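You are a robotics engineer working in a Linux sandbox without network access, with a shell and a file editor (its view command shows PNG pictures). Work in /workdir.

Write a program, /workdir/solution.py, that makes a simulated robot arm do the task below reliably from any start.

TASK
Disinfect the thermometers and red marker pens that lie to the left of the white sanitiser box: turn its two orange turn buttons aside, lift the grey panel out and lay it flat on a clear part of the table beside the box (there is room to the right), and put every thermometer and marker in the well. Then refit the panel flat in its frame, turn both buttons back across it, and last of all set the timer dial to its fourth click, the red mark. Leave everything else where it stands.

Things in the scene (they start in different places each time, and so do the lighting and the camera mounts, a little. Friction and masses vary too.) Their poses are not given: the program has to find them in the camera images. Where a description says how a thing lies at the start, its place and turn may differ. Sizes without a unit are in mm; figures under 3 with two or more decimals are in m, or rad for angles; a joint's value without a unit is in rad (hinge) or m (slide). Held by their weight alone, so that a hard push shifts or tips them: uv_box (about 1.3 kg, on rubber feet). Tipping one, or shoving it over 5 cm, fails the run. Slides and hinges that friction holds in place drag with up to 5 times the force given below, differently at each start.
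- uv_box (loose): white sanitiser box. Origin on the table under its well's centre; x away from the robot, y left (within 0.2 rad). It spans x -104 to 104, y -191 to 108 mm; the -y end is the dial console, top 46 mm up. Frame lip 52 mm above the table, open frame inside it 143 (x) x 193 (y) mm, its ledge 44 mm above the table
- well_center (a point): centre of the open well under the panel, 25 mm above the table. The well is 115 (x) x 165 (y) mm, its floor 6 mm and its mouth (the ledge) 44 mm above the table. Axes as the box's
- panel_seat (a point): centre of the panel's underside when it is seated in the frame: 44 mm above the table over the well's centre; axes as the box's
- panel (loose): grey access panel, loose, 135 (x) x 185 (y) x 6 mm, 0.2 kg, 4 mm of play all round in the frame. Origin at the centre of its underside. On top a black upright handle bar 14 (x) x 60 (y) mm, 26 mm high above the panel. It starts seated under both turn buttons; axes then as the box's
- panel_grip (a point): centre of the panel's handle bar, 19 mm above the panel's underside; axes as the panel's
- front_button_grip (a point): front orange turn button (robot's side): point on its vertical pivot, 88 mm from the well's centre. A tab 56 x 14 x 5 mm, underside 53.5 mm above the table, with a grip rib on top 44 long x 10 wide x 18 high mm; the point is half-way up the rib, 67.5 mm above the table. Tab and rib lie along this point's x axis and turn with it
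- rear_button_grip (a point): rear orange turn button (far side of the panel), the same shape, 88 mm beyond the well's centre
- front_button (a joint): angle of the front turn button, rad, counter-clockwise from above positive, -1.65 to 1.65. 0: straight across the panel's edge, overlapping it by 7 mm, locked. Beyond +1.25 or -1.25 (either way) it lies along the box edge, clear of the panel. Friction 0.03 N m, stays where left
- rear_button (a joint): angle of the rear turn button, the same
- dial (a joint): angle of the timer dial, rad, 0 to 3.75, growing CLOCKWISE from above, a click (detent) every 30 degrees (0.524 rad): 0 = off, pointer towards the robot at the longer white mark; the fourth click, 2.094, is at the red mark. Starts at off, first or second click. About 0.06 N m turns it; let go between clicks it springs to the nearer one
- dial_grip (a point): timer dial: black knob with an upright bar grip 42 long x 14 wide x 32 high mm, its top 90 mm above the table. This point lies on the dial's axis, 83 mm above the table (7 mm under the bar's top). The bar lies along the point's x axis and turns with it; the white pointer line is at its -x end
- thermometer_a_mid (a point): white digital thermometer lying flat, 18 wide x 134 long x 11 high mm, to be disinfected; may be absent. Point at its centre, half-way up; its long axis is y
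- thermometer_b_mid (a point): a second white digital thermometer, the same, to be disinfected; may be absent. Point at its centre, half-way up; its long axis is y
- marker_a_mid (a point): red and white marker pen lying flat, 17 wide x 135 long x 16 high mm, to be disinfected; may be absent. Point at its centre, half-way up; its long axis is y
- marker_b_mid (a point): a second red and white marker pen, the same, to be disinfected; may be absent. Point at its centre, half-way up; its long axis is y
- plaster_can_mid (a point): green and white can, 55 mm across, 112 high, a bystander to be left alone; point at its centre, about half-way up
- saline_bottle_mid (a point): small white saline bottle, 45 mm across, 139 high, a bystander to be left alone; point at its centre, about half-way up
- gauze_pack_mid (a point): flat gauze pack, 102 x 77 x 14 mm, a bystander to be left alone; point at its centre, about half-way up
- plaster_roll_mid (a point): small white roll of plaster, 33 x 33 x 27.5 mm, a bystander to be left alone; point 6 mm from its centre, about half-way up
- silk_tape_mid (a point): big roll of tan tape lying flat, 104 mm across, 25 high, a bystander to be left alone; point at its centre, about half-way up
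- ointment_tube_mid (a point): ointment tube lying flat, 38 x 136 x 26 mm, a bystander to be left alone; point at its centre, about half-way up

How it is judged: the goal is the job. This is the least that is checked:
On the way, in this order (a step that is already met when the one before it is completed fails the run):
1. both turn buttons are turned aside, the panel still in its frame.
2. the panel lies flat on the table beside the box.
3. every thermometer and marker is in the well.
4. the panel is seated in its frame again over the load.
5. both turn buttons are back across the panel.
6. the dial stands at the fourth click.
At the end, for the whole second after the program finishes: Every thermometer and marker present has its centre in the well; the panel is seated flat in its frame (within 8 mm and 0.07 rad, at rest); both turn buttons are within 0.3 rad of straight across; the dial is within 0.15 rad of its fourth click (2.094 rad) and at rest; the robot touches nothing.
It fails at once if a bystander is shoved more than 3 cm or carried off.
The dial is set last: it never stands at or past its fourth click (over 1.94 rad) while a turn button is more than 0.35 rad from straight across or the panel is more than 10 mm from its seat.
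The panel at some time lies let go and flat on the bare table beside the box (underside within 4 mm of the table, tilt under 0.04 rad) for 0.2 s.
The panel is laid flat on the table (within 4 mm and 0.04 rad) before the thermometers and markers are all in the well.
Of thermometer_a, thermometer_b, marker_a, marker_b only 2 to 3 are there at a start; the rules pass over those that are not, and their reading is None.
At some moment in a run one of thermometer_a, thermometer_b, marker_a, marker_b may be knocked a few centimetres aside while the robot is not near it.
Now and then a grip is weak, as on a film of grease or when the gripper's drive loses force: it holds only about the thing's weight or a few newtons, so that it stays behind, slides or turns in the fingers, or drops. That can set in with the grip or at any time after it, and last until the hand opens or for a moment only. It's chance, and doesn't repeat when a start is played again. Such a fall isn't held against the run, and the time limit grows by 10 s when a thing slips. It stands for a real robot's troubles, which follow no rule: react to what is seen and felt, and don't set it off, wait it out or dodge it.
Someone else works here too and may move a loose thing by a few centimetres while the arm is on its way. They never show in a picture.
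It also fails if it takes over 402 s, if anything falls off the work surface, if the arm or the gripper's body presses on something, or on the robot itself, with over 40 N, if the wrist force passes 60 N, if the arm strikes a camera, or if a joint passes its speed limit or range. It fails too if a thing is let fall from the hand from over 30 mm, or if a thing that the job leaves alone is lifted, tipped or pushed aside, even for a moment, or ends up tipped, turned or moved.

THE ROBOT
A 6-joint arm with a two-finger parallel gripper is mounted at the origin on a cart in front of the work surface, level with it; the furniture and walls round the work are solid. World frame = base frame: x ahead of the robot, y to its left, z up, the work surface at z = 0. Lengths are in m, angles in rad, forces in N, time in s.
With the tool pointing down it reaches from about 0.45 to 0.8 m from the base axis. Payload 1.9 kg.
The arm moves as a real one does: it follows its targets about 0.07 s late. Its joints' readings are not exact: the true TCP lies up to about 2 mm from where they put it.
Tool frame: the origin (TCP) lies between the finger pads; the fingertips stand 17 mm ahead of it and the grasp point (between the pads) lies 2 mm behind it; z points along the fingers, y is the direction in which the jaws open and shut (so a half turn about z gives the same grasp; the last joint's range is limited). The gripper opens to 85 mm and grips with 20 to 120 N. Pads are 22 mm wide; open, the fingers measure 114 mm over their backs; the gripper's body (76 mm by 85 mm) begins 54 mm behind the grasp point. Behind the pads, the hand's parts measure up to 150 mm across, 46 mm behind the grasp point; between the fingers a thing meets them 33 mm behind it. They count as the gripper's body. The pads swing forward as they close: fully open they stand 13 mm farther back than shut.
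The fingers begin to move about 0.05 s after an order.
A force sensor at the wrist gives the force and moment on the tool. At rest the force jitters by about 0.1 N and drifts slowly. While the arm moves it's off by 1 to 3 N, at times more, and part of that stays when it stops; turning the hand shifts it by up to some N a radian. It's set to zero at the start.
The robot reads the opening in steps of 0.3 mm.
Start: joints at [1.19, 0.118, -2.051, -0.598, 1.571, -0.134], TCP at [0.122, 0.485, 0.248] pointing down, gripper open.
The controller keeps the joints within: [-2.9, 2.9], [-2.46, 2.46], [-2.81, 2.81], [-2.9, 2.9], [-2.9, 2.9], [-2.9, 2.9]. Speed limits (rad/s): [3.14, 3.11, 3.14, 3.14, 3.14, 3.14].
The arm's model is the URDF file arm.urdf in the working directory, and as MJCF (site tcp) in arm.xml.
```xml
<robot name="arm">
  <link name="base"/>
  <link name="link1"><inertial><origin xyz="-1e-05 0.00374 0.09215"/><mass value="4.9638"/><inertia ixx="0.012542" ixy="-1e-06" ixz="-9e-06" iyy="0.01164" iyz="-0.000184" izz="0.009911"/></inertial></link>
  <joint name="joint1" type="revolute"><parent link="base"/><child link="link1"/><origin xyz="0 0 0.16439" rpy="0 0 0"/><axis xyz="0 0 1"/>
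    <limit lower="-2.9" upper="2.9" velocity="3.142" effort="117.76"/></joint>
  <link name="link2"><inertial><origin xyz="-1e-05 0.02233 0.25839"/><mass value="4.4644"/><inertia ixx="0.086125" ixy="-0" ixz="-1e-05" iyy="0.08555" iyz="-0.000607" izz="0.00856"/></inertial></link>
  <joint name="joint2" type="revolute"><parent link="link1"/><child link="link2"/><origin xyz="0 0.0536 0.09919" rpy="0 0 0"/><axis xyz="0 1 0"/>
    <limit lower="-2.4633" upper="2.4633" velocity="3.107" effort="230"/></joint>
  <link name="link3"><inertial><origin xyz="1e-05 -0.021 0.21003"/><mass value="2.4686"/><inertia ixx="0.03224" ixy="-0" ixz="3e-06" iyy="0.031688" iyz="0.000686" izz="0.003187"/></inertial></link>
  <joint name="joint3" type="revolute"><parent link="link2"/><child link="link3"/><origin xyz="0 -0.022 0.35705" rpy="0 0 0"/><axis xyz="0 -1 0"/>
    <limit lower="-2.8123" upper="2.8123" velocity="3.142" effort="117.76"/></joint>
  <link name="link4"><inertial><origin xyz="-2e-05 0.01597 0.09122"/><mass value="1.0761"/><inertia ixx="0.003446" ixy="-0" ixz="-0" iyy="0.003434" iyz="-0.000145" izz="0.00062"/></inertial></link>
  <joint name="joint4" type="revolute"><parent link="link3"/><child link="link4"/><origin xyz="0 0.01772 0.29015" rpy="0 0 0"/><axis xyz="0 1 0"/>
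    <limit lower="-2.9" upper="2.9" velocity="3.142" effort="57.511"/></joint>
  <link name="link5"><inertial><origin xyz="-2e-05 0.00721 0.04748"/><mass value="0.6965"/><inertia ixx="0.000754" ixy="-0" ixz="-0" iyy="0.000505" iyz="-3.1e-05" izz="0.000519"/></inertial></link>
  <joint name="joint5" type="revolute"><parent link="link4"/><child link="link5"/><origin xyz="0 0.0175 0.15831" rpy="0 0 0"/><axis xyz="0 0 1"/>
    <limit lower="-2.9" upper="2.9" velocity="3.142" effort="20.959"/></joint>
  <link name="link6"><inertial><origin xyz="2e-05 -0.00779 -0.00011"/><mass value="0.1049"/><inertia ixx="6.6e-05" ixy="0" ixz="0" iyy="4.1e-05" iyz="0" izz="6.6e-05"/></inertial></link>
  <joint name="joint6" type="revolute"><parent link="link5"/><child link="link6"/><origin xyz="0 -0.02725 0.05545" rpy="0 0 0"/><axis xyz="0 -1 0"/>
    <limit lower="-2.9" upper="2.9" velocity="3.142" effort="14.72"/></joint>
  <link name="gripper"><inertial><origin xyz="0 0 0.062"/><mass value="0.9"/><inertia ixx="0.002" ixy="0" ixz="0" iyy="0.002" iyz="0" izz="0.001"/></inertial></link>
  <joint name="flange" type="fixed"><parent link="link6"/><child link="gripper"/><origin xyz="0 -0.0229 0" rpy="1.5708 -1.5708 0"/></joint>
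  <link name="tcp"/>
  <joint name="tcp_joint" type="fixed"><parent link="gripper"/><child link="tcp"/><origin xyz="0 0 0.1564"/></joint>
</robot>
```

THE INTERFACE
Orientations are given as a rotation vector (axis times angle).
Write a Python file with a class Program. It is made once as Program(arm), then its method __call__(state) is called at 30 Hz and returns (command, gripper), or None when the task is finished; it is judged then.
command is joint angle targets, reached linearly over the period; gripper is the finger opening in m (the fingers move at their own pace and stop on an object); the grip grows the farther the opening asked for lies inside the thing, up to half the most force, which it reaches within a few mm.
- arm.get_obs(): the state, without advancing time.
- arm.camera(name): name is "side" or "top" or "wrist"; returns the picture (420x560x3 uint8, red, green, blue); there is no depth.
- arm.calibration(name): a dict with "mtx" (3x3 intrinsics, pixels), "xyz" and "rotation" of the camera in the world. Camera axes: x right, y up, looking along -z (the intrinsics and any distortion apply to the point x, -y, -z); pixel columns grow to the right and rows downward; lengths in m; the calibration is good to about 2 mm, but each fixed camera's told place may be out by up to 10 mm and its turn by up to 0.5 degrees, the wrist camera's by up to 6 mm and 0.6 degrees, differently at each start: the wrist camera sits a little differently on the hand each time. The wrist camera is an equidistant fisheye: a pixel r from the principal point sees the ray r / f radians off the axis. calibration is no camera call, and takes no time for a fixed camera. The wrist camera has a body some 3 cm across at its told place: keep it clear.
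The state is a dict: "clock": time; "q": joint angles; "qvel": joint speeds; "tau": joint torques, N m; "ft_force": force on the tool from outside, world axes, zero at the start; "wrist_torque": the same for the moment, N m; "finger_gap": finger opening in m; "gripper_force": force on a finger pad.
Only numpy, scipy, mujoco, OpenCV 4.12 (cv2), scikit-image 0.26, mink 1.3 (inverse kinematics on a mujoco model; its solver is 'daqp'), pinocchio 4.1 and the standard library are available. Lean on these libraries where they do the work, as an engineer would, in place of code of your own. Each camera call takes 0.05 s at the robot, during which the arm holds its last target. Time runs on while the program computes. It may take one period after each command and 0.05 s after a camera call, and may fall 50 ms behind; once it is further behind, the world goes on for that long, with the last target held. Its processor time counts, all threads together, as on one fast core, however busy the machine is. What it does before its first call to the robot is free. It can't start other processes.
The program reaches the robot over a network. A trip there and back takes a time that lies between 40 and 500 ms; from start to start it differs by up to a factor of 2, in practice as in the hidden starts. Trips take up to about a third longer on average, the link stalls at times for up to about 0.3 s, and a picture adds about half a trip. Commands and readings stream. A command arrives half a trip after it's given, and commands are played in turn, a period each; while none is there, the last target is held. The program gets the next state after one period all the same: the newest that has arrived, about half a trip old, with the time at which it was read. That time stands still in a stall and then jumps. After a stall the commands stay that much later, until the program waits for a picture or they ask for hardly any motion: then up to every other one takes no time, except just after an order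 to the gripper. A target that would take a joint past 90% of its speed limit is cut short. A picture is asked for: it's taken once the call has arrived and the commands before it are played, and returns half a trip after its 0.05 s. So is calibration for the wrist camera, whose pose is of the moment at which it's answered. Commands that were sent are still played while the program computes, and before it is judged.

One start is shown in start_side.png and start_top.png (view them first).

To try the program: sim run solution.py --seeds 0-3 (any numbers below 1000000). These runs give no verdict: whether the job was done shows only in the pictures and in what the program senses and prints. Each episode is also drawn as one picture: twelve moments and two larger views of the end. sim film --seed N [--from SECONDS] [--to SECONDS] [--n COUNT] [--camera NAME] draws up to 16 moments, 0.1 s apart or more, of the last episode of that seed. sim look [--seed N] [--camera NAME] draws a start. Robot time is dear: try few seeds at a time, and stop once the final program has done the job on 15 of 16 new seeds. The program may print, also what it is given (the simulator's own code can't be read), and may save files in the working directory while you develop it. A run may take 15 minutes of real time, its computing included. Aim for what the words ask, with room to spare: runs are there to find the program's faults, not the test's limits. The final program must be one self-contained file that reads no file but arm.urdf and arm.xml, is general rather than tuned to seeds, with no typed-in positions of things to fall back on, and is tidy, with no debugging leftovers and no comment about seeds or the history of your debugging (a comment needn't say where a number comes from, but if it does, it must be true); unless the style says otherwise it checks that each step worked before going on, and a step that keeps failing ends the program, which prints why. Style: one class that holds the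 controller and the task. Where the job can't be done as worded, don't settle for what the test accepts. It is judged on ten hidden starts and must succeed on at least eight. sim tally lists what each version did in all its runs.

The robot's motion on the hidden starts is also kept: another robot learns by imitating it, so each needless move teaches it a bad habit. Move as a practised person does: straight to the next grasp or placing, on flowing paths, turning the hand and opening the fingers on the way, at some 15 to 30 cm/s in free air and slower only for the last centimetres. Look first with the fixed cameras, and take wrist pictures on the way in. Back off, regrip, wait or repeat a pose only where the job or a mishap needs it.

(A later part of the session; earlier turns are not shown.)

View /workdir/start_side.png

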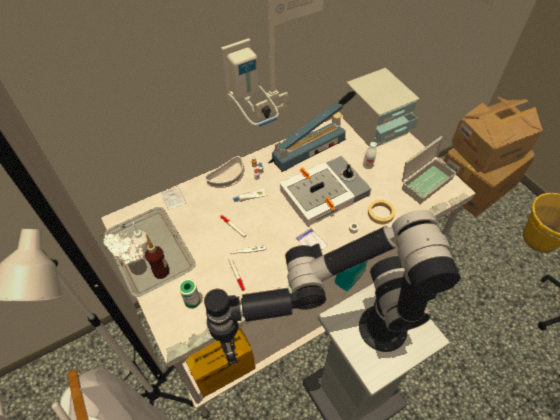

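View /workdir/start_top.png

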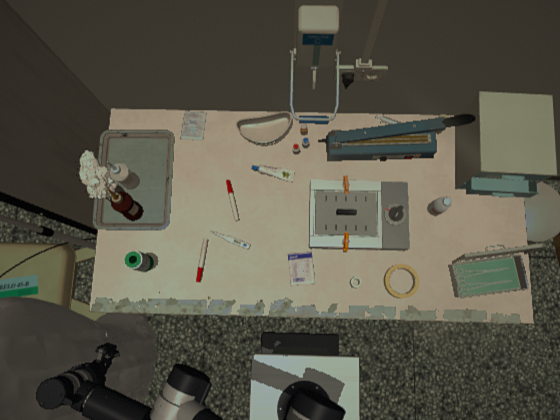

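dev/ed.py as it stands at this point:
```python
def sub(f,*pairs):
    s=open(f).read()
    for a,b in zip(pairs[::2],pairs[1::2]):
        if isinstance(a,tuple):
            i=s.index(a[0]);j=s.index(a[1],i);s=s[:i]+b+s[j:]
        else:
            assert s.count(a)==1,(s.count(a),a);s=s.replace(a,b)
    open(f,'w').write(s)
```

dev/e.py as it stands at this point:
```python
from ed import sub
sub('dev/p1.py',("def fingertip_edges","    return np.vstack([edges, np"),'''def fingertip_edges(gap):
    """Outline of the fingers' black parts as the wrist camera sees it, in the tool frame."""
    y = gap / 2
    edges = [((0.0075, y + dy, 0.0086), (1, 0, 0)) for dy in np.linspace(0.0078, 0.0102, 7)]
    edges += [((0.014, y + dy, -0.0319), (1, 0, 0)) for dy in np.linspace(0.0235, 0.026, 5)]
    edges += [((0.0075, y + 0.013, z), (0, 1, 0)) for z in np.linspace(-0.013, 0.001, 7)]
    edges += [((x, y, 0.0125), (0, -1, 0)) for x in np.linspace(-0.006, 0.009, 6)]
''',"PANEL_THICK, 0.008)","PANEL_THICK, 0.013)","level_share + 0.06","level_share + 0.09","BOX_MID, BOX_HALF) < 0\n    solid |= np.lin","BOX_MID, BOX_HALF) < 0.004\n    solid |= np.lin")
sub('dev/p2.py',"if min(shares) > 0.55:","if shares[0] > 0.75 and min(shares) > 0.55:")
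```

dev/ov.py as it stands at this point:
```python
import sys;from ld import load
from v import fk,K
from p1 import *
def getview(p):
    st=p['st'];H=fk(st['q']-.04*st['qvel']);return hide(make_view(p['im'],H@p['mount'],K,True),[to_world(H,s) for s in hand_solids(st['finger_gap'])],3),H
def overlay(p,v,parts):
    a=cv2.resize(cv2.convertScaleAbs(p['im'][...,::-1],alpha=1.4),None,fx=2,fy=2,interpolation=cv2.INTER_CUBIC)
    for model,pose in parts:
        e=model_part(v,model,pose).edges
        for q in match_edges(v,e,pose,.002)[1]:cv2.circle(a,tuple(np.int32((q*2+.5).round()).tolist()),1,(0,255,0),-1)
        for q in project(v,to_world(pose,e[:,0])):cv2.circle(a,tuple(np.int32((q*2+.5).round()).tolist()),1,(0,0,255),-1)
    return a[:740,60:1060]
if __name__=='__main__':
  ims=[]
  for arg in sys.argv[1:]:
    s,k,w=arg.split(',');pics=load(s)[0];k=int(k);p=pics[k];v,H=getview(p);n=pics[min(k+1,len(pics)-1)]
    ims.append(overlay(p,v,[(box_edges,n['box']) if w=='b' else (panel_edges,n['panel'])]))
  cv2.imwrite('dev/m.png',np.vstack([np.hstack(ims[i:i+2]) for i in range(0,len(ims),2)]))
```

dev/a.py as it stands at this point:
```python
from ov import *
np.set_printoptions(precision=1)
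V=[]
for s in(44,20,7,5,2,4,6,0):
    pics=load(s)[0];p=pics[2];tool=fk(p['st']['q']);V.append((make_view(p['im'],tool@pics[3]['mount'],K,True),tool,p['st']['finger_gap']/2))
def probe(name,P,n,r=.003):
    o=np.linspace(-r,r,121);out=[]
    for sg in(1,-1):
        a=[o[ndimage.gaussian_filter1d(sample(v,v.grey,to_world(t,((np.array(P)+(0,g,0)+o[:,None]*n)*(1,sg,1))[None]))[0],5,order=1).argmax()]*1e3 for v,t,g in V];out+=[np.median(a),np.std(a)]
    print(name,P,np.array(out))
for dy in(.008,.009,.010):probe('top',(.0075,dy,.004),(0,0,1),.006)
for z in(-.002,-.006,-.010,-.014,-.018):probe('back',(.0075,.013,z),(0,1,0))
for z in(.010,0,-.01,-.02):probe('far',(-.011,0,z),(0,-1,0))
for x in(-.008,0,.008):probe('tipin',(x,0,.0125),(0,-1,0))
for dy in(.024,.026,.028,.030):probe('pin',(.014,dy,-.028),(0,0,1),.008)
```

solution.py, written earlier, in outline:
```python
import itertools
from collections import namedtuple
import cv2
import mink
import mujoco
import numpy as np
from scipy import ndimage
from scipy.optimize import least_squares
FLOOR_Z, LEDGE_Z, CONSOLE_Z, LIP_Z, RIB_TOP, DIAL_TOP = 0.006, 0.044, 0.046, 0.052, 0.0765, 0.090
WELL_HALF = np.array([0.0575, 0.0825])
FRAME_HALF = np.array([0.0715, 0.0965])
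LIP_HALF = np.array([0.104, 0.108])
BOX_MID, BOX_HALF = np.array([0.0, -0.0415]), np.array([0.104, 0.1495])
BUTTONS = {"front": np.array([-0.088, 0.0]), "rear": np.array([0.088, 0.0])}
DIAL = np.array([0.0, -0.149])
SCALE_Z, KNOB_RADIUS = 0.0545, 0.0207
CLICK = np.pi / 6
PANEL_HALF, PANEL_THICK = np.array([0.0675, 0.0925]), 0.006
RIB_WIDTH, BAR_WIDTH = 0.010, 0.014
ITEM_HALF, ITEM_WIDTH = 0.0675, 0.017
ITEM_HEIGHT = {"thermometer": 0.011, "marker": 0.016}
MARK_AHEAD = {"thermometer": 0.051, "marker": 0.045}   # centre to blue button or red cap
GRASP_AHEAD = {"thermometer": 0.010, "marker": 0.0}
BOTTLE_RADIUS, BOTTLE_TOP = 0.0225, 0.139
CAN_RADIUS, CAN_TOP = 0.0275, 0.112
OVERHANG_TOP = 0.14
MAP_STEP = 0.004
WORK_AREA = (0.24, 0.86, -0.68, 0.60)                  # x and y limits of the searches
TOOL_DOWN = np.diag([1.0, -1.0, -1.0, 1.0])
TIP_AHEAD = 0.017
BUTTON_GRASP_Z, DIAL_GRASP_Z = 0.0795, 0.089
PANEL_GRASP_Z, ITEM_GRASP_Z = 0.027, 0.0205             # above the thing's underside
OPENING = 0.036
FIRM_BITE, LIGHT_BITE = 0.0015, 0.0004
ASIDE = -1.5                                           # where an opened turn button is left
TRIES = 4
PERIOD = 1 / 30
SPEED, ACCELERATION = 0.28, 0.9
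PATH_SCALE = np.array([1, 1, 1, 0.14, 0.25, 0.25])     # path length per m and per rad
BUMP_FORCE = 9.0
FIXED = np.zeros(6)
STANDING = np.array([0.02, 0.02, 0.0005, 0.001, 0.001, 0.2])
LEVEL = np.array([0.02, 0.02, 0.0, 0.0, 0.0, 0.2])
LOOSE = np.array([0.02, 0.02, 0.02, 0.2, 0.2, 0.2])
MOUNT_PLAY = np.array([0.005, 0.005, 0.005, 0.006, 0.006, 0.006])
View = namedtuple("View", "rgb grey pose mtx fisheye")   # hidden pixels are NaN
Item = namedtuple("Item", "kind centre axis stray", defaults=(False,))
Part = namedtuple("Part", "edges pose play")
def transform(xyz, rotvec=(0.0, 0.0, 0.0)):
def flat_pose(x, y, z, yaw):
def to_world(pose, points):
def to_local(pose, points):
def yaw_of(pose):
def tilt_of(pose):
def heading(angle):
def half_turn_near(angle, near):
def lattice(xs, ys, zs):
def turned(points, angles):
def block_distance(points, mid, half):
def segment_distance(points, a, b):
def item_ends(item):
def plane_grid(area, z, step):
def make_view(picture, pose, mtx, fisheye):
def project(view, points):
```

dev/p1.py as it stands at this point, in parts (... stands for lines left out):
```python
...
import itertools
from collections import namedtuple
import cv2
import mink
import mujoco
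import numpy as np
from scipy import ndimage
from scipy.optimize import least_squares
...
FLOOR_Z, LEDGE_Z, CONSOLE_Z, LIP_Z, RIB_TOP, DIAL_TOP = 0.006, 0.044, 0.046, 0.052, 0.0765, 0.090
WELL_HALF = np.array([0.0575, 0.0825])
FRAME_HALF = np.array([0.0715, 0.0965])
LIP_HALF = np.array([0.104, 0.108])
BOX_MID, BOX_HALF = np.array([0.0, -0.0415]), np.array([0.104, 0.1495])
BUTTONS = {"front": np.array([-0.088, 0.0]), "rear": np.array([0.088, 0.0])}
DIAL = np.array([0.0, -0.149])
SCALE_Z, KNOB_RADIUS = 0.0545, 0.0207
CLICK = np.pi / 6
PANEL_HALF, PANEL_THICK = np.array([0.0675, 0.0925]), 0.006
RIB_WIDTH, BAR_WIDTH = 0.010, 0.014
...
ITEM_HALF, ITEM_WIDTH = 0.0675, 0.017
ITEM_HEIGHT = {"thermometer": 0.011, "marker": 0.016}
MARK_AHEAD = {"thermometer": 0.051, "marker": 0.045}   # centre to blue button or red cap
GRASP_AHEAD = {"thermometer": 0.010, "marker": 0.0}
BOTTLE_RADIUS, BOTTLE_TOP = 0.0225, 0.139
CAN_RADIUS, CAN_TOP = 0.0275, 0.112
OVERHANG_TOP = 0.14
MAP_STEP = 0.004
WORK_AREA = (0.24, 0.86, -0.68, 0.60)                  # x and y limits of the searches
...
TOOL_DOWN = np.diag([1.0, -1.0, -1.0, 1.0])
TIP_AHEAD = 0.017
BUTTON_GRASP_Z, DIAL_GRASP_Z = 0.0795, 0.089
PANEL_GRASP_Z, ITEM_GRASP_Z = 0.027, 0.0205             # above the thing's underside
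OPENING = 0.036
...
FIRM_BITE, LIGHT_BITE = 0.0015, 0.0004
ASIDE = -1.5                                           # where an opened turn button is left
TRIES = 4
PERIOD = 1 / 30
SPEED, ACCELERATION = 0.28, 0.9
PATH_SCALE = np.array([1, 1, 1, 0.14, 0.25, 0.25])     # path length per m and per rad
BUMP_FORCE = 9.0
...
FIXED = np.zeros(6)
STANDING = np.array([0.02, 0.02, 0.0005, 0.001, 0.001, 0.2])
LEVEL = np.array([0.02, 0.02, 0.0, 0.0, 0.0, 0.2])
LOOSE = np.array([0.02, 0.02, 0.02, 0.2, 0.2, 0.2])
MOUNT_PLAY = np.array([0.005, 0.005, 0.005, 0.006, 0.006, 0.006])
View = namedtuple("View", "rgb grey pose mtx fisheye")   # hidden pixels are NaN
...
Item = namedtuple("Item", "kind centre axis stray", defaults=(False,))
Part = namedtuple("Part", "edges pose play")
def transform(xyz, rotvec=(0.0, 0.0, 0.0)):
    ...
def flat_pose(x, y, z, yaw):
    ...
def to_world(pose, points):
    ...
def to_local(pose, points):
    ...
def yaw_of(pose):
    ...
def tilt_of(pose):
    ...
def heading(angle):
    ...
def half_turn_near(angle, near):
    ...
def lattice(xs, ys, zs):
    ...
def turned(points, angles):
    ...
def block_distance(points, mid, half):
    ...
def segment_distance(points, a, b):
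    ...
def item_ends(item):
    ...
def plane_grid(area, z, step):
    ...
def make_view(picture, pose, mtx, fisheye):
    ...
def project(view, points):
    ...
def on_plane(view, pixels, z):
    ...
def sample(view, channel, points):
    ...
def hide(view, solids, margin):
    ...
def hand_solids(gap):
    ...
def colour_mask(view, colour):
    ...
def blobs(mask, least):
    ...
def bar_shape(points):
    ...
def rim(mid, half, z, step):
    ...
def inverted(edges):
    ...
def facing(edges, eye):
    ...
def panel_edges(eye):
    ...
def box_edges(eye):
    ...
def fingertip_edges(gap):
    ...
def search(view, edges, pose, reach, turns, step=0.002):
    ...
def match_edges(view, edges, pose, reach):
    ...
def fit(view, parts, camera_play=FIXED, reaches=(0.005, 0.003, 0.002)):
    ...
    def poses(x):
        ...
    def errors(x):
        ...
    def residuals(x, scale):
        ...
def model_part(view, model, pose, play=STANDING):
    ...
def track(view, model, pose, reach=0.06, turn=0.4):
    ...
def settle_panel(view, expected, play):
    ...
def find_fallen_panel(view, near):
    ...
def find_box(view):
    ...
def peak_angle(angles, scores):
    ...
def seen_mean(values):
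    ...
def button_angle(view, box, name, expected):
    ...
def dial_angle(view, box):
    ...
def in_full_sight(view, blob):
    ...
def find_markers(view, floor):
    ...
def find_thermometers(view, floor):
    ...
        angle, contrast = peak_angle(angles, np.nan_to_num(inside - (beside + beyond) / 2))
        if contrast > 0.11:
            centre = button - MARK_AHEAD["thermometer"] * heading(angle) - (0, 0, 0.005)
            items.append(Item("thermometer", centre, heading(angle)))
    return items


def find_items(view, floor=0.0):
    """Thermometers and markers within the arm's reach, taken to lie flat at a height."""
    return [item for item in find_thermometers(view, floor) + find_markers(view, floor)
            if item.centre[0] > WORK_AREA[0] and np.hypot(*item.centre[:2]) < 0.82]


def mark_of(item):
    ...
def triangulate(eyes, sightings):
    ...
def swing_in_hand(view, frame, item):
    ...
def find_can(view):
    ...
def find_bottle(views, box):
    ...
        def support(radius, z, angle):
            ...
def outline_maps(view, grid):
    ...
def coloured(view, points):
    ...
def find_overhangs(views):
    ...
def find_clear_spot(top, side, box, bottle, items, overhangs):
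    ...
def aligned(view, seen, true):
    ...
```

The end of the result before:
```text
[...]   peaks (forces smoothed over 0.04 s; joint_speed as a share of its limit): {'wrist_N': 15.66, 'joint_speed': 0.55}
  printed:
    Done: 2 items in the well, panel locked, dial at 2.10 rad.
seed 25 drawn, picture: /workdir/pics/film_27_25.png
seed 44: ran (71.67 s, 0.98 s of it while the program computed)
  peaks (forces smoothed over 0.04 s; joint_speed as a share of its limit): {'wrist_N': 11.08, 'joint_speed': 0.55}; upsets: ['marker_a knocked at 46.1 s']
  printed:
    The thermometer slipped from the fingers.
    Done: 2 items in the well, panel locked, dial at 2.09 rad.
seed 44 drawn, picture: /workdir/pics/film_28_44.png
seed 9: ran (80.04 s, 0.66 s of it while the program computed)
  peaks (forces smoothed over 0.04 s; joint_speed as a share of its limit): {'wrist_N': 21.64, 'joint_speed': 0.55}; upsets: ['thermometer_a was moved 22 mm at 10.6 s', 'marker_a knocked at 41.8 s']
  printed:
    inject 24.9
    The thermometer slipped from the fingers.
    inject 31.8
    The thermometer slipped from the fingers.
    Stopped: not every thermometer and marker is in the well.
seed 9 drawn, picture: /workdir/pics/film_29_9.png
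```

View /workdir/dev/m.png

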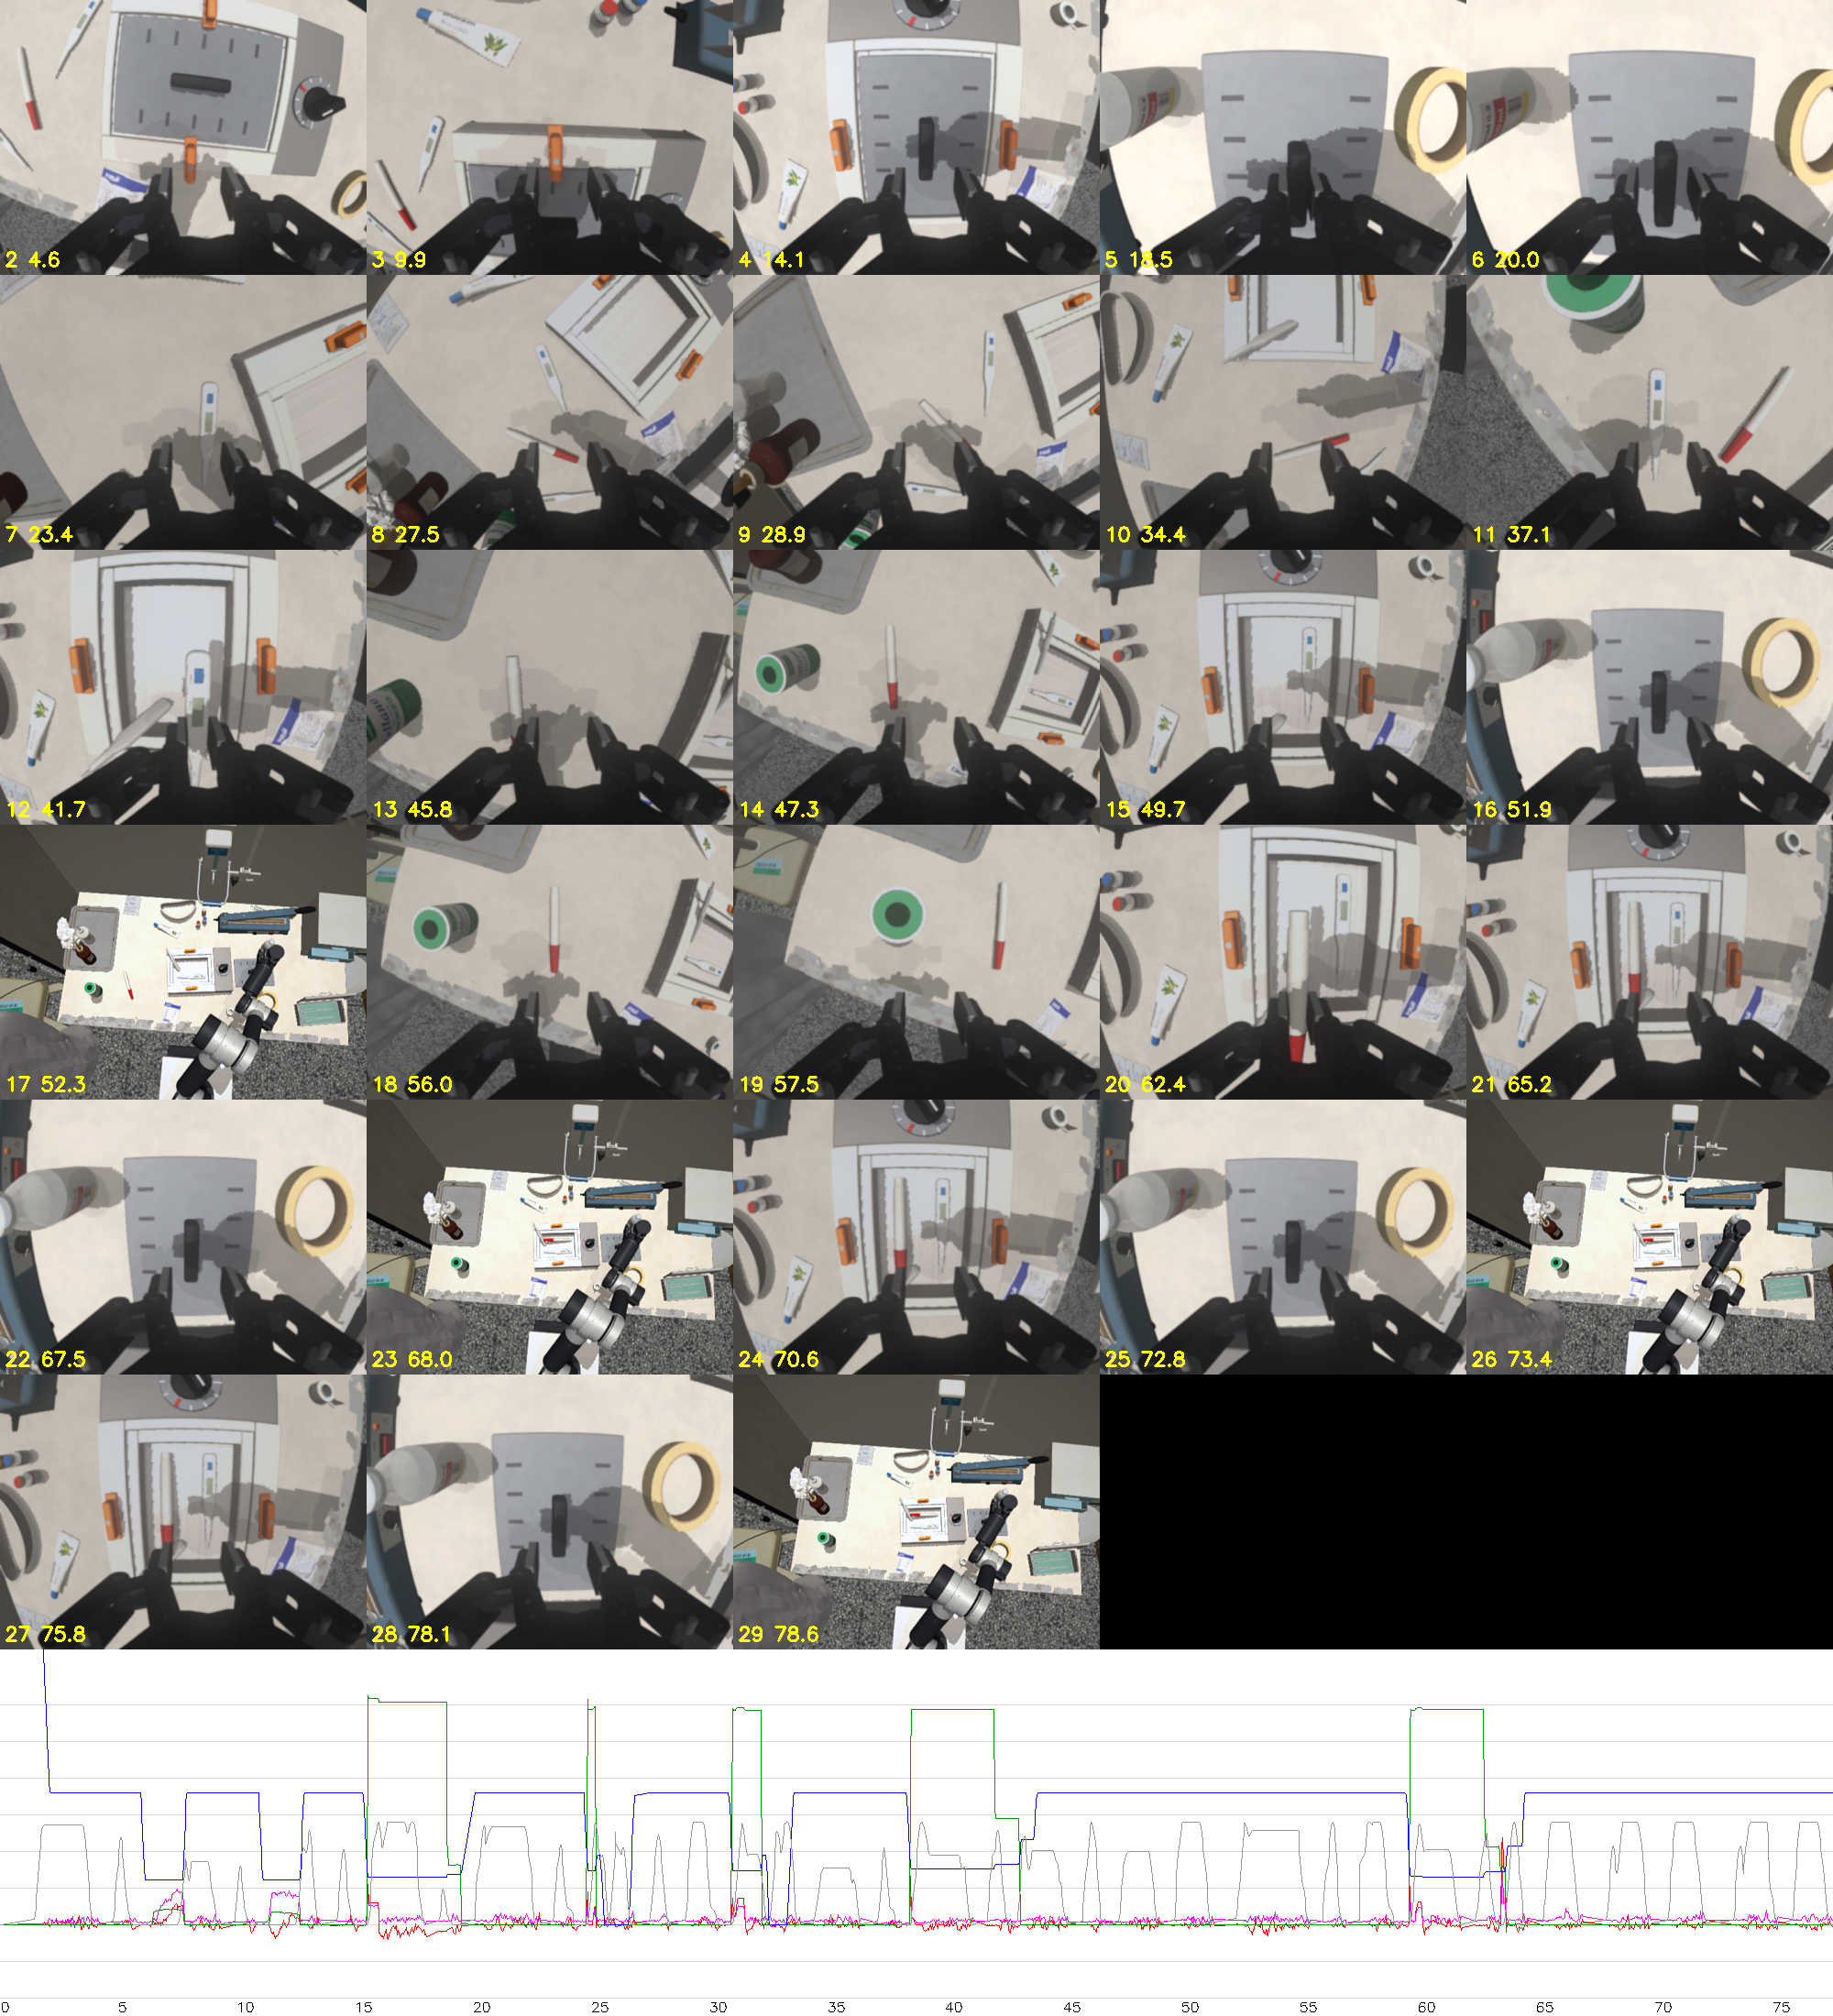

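```bash
cd /workdir; cat > dev/e.py <<'E'
from ed import sub
sub('dev/p1.py',"def find_items",'''def find_upturned_thermometer(view, near, levels):
    """A thermometer near a point, by its outline alone, at one of the given heights; or None."""
    step, reach = 0.0015, 0.19
    along = np.linspace(-0.064, 0.063, 64)
    stations = (-0.066, -0.022, -0.003, 0.066)
    shapes = [np.interp(along, stations, half) for half in
              ((0.0012, 0.0035, 0.0087, 0.008), (0.0012, 0.003, 0.006, 0.006))]   # back, side
    offsets = plane_grid((-0.072, 0.0721, -0.072, 0.0721), 0.0, step)
    maps = []
    for z in levels:
        grid = plane_grid((near[0] - reach, near[0] + reach, near[1] - reach, near[1] + reach), z, step)
        gx, gy = np.nan_to_num(np.gradient(sample(view, view.grey, grid)))
        power = gx ** 2 + gy ** 2 + np.float32(0.008 ** 2)
        maps.append((grid, (gx ** 2 - gy ** 2) / power, 2 * gx * gy / power))
    best, best_score = None, 0.0
    for angle, half in itertools.product(np.radians(np.arange(0, 360, 3)), shapes):
        points = np.column_stack([np.tile(along, 2), np.append(half, -half), np.zeros(128)])
        cells = np.int32(((turned(points, np.array([angle]))[0] - offsets[0, 0]) / step).round())
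        for grid, cos2, sin2 in maps:
            lengthwise = -float(np.cos(2 * angle)) * cos2 - float(np.sin(2 * angle)) * sin2
            n = min(grid.shape[:2]) - len(offsets)
            quarters = [sum(lengthwise[i:i + n, j:j + n] for i, j, _ in part[::2].tolist()) / 16
                        for part in np.split(cells, 4)]
            score = (sum(quarters) / 4 + np.min(quarters, axis=0)) / 2
            if score.max() > best_score:
                cell = np.add(np.unravel_index(score.argmax(), score.shape), len(offsets) // 2)
                best, best_score = Item("thermometer", grid[tuple(cell)], heading(angle)), score.max()
    return best, best_score


def find_items''')
E
PYTHONPATH=dev python3 dev/e.py; cat > dev/a.py <<'E'
from ov import *
import time
ims=[]
for s,k in((9,10),(9,8),(9,9),(9,18),(9,19),(9,15),(9,7),(9,11),(6,7),(4,7),(0,7),(5,5)):
    p=load(s)[0][k];v,H=getview(p);t=time.process_time()
    v=hide(v,[(item_ends(i)[:,None]+lattice((-.01,.01),(-.01,.01),(0,))).reshape(-1,3) for i in find_markers(v,0)],2)
    it,sc=find_upturned_thermometer(v,to_world(H,(.05,0,0)),(.006,.05));print(s,k,sc,it.centre,time.process_time()-t)
    a=cv2.convertScaleAbs(p['im'][...,::-1],alpha=1.3);e=np.int32(project(v,item_ends(it))).tolist();cv2.line(a,*e,(0,200,0));cv2.circle(a,e[1],4,(0,200,0));cv2.putText(a,'%.2f'%sc,(40,400),0,1,(0,255,255),2);ims.append(a[:,30:530])
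cv2.imwrite('dev/m.png',np.vstack([np.hstack(ims[i:i+4]) for i in(0,4,8)]))
E
python3 dev/a.py
```

View /workdir/dev/m.png

```text
9 10 0.7144213 [0.4783 0.0729 0.006 ] 0.25114109100000004
9 8 0.79382885 [0.5623 0.1726 0.05  ] 0.26124282200000004
9 9 0.75130177 [0.5565 0.2365 0.006 ] 0.2593083490000001
9 18 0.32125124 [0.5197 0.4744 0.05  ] 0.27566599199999997
9 19 0.42593896 [0.5207 0.5264 0.006 ] 0.2925517850000001
9 15 0.8939059 [0.6113 0.0533 0.006 ] 0.25876202000000026
9 7 0.8256294 [0.6419 0.1127 0.006 ] 0.25665930800000014
9 11 0.86046946 [0.4947 0.3223 0.006 ] 0.2767941229999997
6 7 0.7506894 [0.4034 0.3105 0.006 ] 0.24562364800000003
4 7 0.73606384 [0.3832 0.3106 0.006 ] 0.2519907720000001
0 7 0.67094225 [0.4781 0.332  0.006 ] 0.2656995929999999
5 5 0.9259884 [0.585  0.0536 0.05  ] 0.26747503500000036
```

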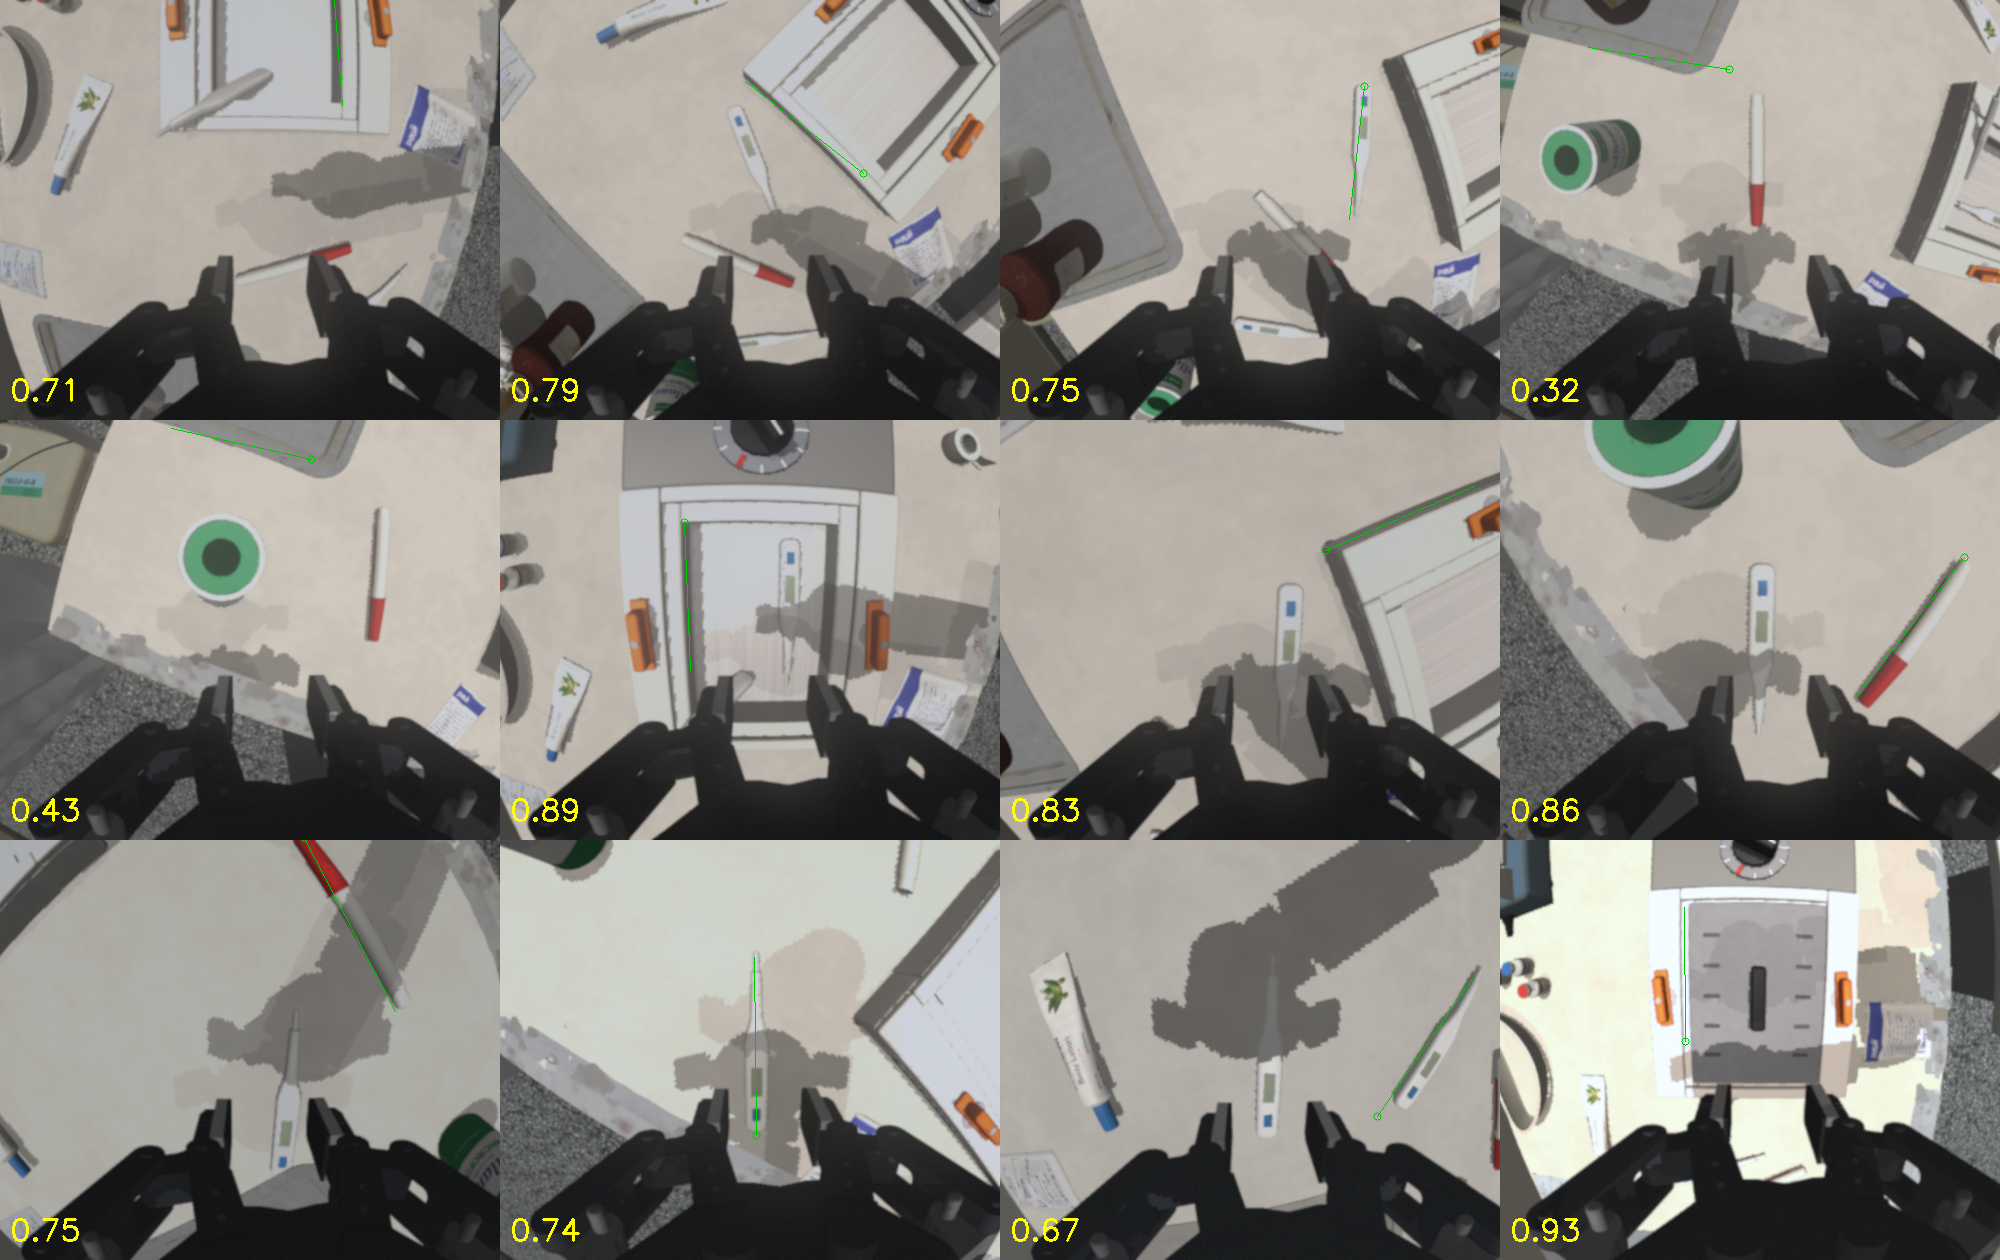

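```bash
cd /workdir; cat > dev/e.py <<'E'
from ed import sub
sub('dev/p1.py',("def find_upturned_thermometer","def find_items"),'''def find_upturned_thermometer(view, near):
    """A thermometer lying flat near a point, found by its outline alone; or None."""
    step, reach, margin = 0.0015, 0.21, 50
    grid = plane_grid((near[0] - reach, near[0] + reach, near[1] - reach, near[1] + reach),
                      ITEM_HEIGHT["thermometer"] / 2, step)
    flat = sample(view, view.grey, grid)
    gx, gy = np.nan_to_num(np.gradient(flat))
    power = gx ** 2 + gy ** 2 + np.float32(0.006 ** 2)
    white = np.nan_to_num(flat) - 8 * np.float32(coloured(view, grid))
    along = np.linspace(-0.064, 0.063, 32)
    half_width = np.interp(along, (-0.066, -0.022, -0.003, 0.066), (0.0012, 0.0035, 0.008, 0.0075))
    outline = np.column_stack([np.tile(along, 2), np.append(half_width, -half_width), np.zeros(64)])
    spine = lattice(np.linspace(0, 0.06, 8), (-0.002, 0.002), (0,))
    n = min(flat.shape) - 2 * margin

    def mean_at(image, points, angle):
        cells = np.int32((turned(points, np.array([angle]))[0] / step).round()) + margin
        return sum(image[i:i + n, j:j + n] for i, j, _ in cells.tolist()) / len(points)

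    best, best_score = None, THR
    for angle in np.radians(np.arange(0, 360, 2)):
        c, s, _ = heading(angle).tolist()
        lengthwise = ((gy * c - gx * s) ** 2 - (gx * c + gy * s) ** 2) / power
        quarters = [mean_at(lengthwise, part, angle) for part in np.split(outline, 4)]
        score = ((sum(quarters) / 4 + np.min(quarters, axis=0)) / 2
                 + mean_at(0.5 * (white - 1) - 0.3 * np.abs(lengthwise), spine, angle))
        if score.max() > best_score:
            cell = np.add(np.unravel_index(score.argmax(), score.shape), margin)
            best, best_score = Item("thermometer", grid[tuple(cell)], heading(angle)), score.max()
    return best, best_score


''')
E
PYTHONPATH=dev python3 dev/e.py; cat > dev/a.py <<'E'
from ov import *
import time,p1,sys;p1.THR=-9;sys.path.insert(0,'.')
from solution import box_blocks
ims=[]
for s,k in((9,10),(9,8),(9,9),(9,18),(9,19),(9,15),(9,7),(9,11),(6,7),(4,7),(0,7),(5,15),(44,8),(44,9),(20,7),(25,7)):
    p=load(s)[0][k];v,H=getview(p);t=time.process_time()
    m=np.zeros((420,560),np.uint8)   # paint out button and display to mimic the plain back
    for i in find_thermometers(v,0):cv2.fillConvexPoly(m,cv2.convexHull(np.int32(project(v,to_world(flat_pose(*i.centre,np.arctan2(i.axis[1],i.axis[0])),lattice((.011,.059),(-.005,.005),(.005,)))).round())),1)
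    p['im']=cv2.inpaint(p['im'],m,1,cv2.INPAINT_NS);v,H=getview(p)
    v=hide(v,[(item_ends(i)[:,None]+lattice((-.01,.01),(-.01,.01),(0,))).reshape(-1,3) for i in find_markers(v,0)]+[to_world(p['box'],mid+half*lattice((-1,0,1),(-1,0,1),(0,1))) for mid,half in box_blocks()[1:]],3)
    it,sc=find_upturned_thermometer(v,to_world(H,(.05,0,0)))
    a=cv2.convertScaleAbs(p['im'][...,::-1],alpha=1.3);e=np.int32(project(v,item_ends(it))).tolist();cv2.line(a,*e,(0,200,0));cv2.circle(a,e[1],4,(0,200,0));cv2.putText(a,'%.2f'%sc,(40,400),0,1,(0,255,255),2);ims.append(a[:,30:530])
cv2.imwrite('dev/m.png',np.vstack([np.hstack(ims[i:i+4]) for i in(0,4,8,12)]));print(time.process_time()-t)
E
python3 dev/a.py
```

View /workdir/dev/m.png

```text
0.3336499470000005
```

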